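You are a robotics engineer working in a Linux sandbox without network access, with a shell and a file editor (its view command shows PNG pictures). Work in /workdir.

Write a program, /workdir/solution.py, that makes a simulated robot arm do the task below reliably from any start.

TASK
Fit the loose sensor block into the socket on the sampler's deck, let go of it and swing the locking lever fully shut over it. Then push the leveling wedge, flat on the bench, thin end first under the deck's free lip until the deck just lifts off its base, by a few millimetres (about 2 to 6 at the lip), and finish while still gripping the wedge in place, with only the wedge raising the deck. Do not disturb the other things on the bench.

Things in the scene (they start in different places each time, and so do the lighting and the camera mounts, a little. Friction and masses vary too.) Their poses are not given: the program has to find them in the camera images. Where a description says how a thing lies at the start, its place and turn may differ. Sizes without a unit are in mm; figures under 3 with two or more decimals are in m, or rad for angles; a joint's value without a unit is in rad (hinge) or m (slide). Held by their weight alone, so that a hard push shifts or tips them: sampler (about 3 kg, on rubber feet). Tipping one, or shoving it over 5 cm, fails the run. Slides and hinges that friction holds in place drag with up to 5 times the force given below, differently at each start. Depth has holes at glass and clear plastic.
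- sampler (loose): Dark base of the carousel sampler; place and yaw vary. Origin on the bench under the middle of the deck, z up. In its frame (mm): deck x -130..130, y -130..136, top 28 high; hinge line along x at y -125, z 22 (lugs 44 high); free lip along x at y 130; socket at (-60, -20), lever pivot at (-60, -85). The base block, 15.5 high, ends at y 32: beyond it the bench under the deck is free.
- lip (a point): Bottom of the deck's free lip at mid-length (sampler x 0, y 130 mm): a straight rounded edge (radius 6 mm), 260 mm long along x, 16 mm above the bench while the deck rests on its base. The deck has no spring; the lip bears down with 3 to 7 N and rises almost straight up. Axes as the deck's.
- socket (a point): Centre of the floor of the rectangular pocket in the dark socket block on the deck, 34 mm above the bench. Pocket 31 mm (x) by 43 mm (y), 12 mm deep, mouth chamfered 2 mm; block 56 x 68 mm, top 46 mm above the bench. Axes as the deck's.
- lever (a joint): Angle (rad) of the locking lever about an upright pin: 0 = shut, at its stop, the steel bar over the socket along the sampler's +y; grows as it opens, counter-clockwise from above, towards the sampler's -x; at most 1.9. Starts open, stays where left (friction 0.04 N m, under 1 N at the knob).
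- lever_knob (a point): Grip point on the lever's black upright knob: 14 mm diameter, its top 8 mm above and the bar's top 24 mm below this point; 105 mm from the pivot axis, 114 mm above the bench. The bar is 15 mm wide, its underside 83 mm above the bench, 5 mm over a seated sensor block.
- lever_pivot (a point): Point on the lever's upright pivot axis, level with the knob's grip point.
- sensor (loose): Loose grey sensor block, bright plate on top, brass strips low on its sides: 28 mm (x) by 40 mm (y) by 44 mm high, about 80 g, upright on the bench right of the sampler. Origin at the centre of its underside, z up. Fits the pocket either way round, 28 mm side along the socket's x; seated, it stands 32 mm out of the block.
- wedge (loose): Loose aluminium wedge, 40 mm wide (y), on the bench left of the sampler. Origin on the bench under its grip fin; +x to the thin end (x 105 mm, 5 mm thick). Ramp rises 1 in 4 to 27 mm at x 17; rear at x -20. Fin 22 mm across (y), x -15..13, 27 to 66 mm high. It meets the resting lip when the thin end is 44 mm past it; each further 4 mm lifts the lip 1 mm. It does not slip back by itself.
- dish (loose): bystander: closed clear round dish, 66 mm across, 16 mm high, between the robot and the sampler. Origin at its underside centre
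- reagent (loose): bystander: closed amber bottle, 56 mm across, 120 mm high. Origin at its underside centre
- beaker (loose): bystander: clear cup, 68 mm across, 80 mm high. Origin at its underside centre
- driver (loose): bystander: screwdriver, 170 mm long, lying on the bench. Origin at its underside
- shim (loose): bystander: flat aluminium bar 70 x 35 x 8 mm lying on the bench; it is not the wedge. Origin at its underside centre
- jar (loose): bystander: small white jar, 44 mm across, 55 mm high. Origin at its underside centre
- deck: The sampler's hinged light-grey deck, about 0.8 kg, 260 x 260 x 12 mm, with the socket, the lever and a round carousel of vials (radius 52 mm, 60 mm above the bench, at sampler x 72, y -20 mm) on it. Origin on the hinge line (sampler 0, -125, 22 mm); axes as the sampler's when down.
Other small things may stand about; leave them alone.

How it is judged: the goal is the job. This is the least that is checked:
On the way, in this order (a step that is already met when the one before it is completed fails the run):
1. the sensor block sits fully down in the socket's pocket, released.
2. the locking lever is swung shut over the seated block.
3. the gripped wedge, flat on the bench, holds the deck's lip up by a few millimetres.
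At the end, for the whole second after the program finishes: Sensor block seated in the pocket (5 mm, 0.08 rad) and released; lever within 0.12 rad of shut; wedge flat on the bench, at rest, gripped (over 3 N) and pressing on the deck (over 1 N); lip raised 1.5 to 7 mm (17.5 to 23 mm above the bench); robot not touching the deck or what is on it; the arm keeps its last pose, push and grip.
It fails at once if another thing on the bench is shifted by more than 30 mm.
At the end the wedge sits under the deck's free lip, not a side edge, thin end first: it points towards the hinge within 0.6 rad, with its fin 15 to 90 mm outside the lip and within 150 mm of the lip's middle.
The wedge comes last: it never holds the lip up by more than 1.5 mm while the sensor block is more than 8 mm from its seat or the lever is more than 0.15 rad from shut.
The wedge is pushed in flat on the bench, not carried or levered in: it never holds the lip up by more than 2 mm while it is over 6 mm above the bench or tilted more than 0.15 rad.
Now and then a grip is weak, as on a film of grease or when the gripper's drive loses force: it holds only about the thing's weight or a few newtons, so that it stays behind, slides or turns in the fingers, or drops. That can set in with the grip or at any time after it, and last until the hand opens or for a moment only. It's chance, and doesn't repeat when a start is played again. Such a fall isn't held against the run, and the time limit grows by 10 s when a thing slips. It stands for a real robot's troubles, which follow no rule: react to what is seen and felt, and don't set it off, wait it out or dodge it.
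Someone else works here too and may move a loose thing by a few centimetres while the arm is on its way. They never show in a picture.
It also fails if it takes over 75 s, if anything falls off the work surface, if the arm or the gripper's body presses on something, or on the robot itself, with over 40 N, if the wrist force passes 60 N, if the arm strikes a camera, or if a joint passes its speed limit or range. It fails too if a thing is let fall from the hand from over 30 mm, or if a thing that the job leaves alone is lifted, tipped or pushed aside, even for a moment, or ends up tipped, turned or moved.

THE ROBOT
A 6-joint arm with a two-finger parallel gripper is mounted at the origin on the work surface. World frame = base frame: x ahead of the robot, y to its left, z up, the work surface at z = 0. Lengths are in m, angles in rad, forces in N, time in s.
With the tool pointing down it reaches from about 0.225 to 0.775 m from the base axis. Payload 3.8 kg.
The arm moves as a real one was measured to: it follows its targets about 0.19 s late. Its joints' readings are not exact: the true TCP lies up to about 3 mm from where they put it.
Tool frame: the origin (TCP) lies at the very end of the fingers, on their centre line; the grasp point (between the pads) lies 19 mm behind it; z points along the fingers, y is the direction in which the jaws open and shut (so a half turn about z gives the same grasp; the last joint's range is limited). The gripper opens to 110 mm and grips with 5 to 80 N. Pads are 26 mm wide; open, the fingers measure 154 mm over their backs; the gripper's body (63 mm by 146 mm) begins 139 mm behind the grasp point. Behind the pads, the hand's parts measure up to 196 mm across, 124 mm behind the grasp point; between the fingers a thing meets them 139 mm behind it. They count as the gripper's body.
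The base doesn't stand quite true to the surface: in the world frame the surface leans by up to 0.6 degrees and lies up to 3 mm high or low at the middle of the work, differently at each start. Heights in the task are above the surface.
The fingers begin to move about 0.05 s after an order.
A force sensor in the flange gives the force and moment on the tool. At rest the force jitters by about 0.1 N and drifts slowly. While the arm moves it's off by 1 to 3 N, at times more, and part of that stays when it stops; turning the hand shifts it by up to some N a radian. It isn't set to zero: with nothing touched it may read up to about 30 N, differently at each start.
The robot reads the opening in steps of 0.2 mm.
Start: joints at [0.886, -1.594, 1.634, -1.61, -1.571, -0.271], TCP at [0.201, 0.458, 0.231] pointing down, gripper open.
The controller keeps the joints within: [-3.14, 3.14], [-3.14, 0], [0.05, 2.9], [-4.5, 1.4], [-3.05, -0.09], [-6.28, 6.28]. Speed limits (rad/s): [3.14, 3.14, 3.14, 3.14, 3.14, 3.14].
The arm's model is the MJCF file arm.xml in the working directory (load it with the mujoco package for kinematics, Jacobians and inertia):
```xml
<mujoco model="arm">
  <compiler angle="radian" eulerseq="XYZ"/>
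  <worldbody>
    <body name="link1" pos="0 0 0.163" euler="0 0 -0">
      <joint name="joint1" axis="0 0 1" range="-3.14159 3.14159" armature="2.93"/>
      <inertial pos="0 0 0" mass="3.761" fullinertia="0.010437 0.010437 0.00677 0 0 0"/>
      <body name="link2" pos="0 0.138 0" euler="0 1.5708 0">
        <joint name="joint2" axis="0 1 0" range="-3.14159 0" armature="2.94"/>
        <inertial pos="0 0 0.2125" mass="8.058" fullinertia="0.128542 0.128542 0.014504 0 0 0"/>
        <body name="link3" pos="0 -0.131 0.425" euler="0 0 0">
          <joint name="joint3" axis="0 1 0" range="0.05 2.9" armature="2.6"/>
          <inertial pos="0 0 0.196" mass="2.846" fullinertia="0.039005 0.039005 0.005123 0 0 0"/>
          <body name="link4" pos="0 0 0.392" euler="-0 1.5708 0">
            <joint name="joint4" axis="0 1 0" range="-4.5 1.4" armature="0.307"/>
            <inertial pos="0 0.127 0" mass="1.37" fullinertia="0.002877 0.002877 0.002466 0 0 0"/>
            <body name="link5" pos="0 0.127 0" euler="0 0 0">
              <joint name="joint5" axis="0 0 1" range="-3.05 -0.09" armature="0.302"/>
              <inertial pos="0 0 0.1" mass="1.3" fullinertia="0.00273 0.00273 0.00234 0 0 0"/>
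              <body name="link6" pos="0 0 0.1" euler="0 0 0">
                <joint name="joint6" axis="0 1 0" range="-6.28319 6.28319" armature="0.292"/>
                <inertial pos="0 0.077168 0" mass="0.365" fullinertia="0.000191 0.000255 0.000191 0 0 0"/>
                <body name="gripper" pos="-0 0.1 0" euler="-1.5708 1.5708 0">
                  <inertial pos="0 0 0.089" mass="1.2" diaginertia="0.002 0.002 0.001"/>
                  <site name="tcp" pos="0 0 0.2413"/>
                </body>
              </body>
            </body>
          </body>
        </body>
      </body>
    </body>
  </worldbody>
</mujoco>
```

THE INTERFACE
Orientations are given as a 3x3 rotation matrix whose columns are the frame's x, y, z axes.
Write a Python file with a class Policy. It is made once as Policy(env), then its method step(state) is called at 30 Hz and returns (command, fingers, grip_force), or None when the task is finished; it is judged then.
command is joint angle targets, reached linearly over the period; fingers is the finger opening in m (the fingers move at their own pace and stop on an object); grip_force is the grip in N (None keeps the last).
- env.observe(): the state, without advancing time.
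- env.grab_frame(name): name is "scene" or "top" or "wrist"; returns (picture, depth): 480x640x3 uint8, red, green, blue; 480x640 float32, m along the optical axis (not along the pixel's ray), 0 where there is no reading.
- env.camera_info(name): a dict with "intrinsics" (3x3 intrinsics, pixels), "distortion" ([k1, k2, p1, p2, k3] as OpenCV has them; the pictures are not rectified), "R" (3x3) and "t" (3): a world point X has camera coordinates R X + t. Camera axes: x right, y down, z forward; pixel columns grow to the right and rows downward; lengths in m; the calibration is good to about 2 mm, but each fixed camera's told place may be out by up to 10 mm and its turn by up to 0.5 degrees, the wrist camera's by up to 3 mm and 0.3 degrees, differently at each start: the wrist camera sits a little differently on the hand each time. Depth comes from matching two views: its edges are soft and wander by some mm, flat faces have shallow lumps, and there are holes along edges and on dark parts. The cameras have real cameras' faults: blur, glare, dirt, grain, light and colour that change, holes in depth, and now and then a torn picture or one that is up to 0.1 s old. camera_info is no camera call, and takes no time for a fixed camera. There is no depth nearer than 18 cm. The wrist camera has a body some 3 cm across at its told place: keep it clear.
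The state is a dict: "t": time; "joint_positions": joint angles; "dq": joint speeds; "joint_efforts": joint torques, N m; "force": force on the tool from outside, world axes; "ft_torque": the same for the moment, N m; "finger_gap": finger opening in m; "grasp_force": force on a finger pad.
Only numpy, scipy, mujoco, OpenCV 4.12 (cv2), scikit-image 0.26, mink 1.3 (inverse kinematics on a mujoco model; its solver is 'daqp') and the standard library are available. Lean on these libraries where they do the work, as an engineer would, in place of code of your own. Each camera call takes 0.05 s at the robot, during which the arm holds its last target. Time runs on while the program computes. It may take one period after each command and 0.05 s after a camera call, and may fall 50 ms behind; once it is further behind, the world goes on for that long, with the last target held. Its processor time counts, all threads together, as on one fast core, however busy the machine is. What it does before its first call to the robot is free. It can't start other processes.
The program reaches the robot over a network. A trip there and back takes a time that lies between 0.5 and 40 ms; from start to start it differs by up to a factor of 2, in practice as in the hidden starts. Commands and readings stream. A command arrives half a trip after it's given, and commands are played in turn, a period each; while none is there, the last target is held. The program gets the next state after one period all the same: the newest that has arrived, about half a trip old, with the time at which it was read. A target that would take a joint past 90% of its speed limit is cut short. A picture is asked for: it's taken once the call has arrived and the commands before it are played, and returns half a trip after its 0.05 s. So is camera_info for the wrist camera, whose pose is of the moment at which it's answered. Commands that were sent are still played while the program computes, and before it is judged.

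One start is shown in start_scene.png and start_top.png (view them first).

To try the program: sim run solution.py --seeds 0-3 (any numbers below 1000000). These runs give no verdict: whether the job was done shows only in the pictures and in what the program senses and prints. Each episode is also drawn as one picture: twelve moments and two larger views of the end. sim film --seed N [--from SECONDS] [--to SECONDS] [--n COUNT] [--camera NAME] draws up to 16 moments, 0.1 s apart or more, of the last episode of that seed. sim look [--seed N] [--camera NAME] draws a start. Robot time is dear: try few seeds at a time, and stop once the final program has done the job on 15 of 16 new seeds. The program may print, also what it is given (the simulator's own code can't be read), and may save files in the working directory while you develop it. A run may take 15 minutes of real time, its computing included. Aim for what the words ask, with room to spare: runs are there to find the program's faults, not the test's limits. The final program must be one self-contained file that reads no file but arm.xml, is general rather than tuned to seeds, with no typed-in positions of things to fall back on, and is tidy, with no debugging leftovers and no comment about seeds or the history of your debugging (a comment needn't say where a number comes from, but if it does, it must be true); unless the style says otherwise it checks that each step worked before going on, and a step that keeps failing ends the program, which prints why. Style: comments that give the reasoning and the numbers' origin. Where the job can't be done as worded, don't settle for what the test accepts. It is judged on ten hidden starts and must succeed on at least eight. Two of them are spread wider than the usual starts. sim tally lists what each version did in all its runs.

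```bash
cd /workdir; ls -la; cat arm.xml | head -5; sim --help; nproc; python -V
```

View /workdir/start_scene.png

View /workdir/start_top.png

```text
total 760
drwxr-xr-x  3 agent agent   4096 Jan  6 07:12 .
drwxr-xr-x 23 root  root    4096 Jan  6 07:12 ..
-rw-r--r--  1 agent agent   1907 Jan  1  1970 arm.xml
drwxr-xr-x  2 agent agent   4096 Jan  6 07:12 pics
-rw-r--r--  1 agent agent 398613 Jan  1  1970 start_scene.png
-rw-r--r--  1 agent agent 357008 Jan  1  1970 start_top.png
<mujoco model="arm">
  <compiler angle="radian" eulerseq="XYZ"/>
  <worldbody>
    <body name="link1" pos="0 0 0.163" euler="0 0 -0">
      <joint name="joint1" axis="0 0 1" range="-3.14159 3.14159" armature="2.93"/>
usage: sim [-h] {run,look,film,tally} ...

positional arguments:
  {run,look,film,tally}

options:
  -h, --help            show this help message and exit
4
Python 3.13.15
```

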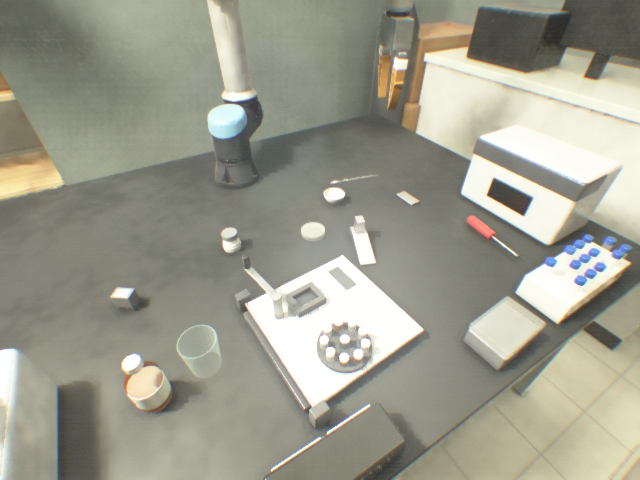

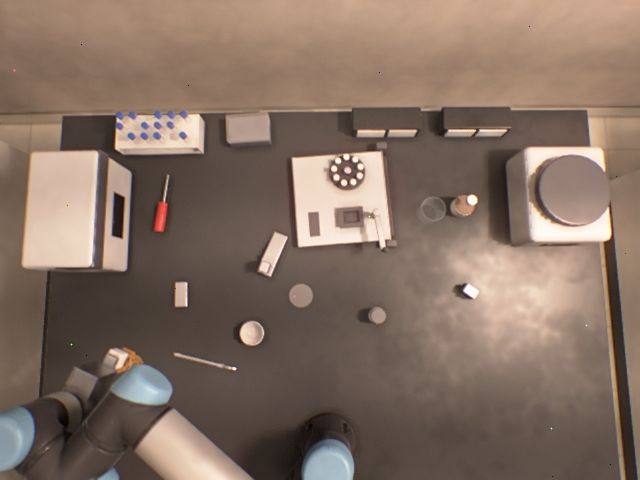

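```bash
cd /workdir; sim run --help; sim look --help; sim film --help; sim tally; ls pics; for s in 1 2 3 4 5 6; do sim look --seed $s --camera top; done; sim look --seed 1 --camera wrist
```

```text
usage: sim run [-h] [--seeds SEEDS] [--film] program

positional arguments:
  program

options:
  -h, --help     show this help message and exit
  --seeds SEEDS
  --film
usage: sim look [-h] [--seed SEED] [--camera CAMERA]

options:
  -h, --help       show this help message and exit
  --seed SEED
  --camera CAMERA
usage: sim film [-h] [--seed SEED] [--from START] [--to STOP] [--n N]
                [--camera CAMERA]

options:
  -h, --help       show this help message and exit
  --seed SEED
  --from START
  --to STOP
  --n N
  --camera CAMERA
no runs yet
picture: /workdir/pics/look_1.png
picture: /workdir/pics/look_2.png
picture: /workdir/pics/look_3.png
picture: /workdir/pics/look_4.png
picture: /workdir/pics/look_5.png
picture: /workdir/pics/look_6.png
picture: /workdir/pics/look_7.png
```

```bash
cd /workdir; python -c "
import cv2,numpy as np
I=[cv2.imread(f'pics/look_{i}.png') for i in range(1,7)]
print(I[0].shape)
cv2.imwrite('m.png',np.vstack([np.hstack(I[0:2]),np.hstack(I[2:4]),np.hstack(I[4:6])]))"
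```

View /workdir/m.png

View /workdir/pics/look_7.png

```text
(480, 640, 3)
```

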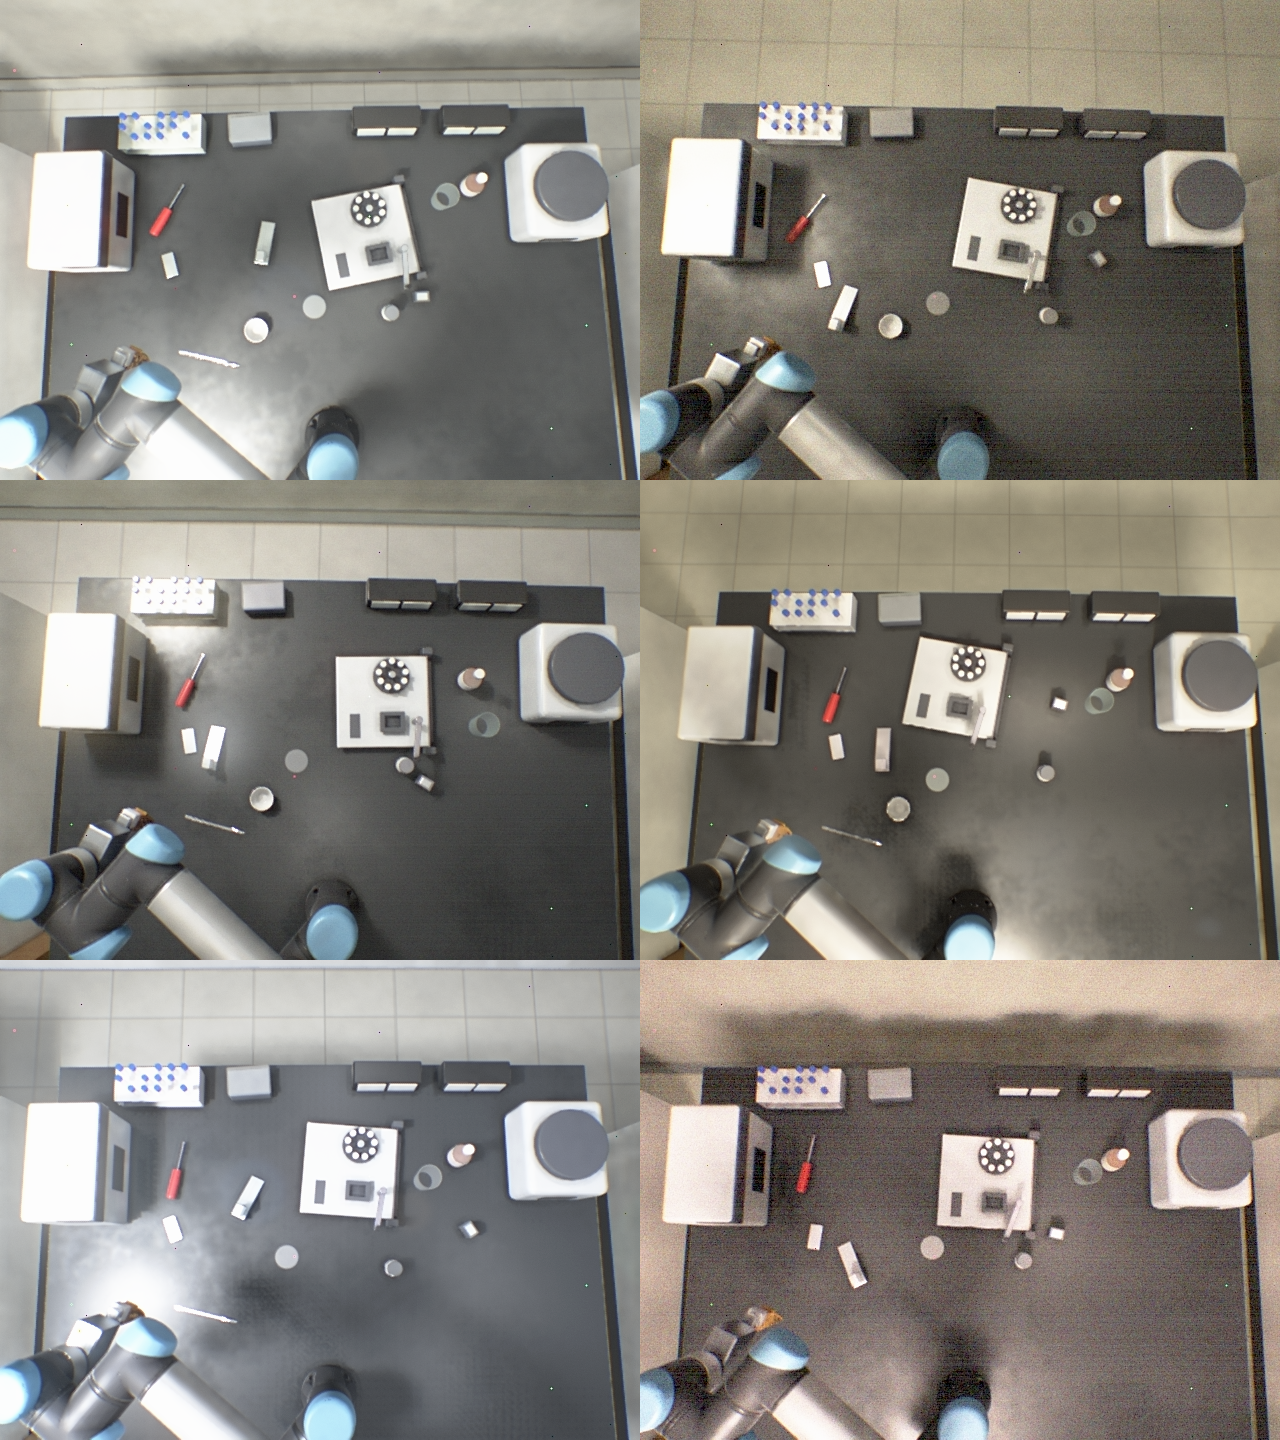

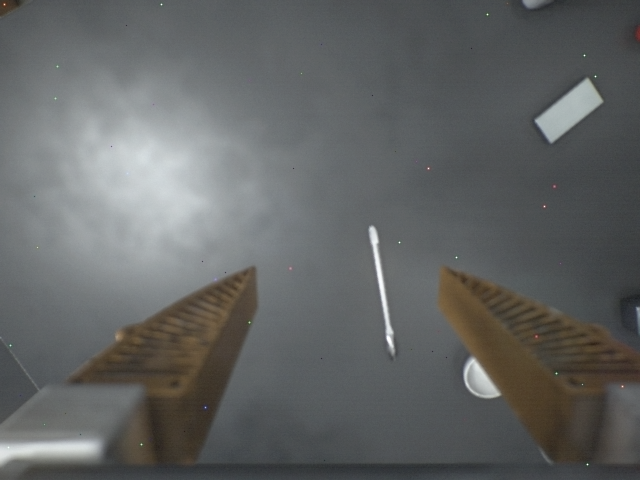

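```bash
cd /workdir; mkdir -p data; cat > c0.py <<'E'
import numpy as np, pickle, time, mujoco, os
class Policy:
    def __init__(s, env):
        s.env=env
        m=mujoco.MjModel.from_xml_path('arm.xml'); d=mujoco.MjData(m)
        o=env.observe(); print(o)
        D={'o':o}
        for n in ('top','scene','wrist'):
            D[n]=[env.grab_frame(n) for i in range(3)]; D[n+'_i']=env.camera_info(n); print(n,D[n+'_i'],env.observe()['t'])
        d.qpos[:]=o['joint_positions']; mujoco.mj_forward(m,d)
        R=d.site_xmat[0].reshape(3,3); p=d.site_xpos[0]; print(R,p)
        c=D['wrist_i']; Rc=np.array(c['R']); C=-Rc.T@np.array(c['t'])
        print('cam in tool',R.T@(C-p),R.T@Rc.T)
        print([a for a in dir(env) if not a.startswith('_')])
        pickle.dump(D,open(f'data/s0_{len(os.listdir("data"))}.pkl','wb'))
    def step(s,st): return None
E
sim run c0.py --seeds 0-0; ls data pics
```

```text
seed 0: ran (1.9 s)
  peaks (forces smoothed over 0.04 s; joint_speed as a share of its limit): {'wrist_N': 0.05, 'joint_speed': 0.0}
  printed:
    {'t': 0.0, 'joint_positions': array([ 0.885672, -1.59432 ,  1.63386 , -1.610292, -1.5708  , -0.27138 ]), 'dq': array([ 0.00106364, -0.00065473, -0.00252026, -0.0016308 , -0.00156741,
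           -0.0004005 ]), 'joint_efforts': array([-1.53711294e-02, -2.35524039e+01, -2.45570441e+01, -2.81333669e+00,
           -1.74851108e-02,  3.58621225e-03]), 'force': array([  3.90547851,   7.39964331, -12.38759652]), 'ft_torque': array([ 0.33097179, -0.04239137,  0.07958838]), 'grasp_force': 0.0, 'finger_gap': 0.110504}
    top {'intrinsics': array([[432.11333333,   0.        , 324.15333333],
           [  0.        , 431.56666667, 239.78666667],
           [  0.        ,   0.        ,   1.        ]]), 'distortion': array([-0.0562 ,  0.06441,  0.0006 ,  0.00081, -0.02084]), 'R': array([[-0.01018015, -0.99994061, -0.00389045],
           [-0.99337565,  0.01055851, -0.11442611],
           [ 0.11446039,  0.0026998 , -0.99342414]]), 't': array([0.0088002 , 0.54626114, 1.17574561])} 0.1833
    scene {'intrinsics': array([[332.17777778,   0.        , 319.5       ],
           [  0.        , 332.17777778, 239.5       ],
           [  0.        ,   0.        ,   1.        ]]), 'distortion': array([ 0.001 , -0.0002,  0.    ,  0.    ,  0.    ]), 'R': array([[ 0.53551357,  0.84447863,  0.00900325],
           [ 0.55565055, -0.34428925, -0.75678094],
           [-0.63598561,  0.41026912, -0.65360658]]), 't': array([-0.29513814, -0.21506022,  1.15450223])} 0.3833
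    wrist {'intrinsics': array([[390.91,   0.  , 321.5 ],
           [  0.  , 390.46, 243.29],
           [  0.  ,   0.  ,   1.  ]]), 'distortion': array([-0.05466,  0.06127, -0.00058,  0.00097, -0.02018]), 'R': array([[ 9.15407169e-01, -4.02529113e-01,  1.67092258e-04],
           [-3.90389087e-01, -8.87697732e-01,  2.44108781e-01],
           [-9.81125639e-02, -2.23524160e-01, -9.69747841e-01]]), 't': array([0.0181185 , 0.45234308, 0.58107374])} 0.5917
    [[-4.02043888e-01 -9.15620397e-01 -3.32161676e-05]
     [-9.15620396e-01  4.02043889e-01 -4.08601511e-05]
     [ 5.07667450e-05  1.39858265e-05 -9.99999999e-01]] [0.20103139 0.45777557 0.23108021]
    cam in tool [-0.08053014  0.0179122  -0.22199469] [[ 5.30016646e-04  9.69760088e-01  2.44059605e-01]
     [-9.99999843e-01  5.58176343e-04 -4.62205839e-05]
     [-1.81051176e-04 -2.44059542e-01  9.69760232e-01]]
    ['PlanningError', 'camera_info', 'grab_frame', 'observe']
1 run
data:
s0_0.pkl

pics:
look_1.png
look_2.png
look_3.png
look_4.png
look_5.png
look_6.png
look_7.png
```

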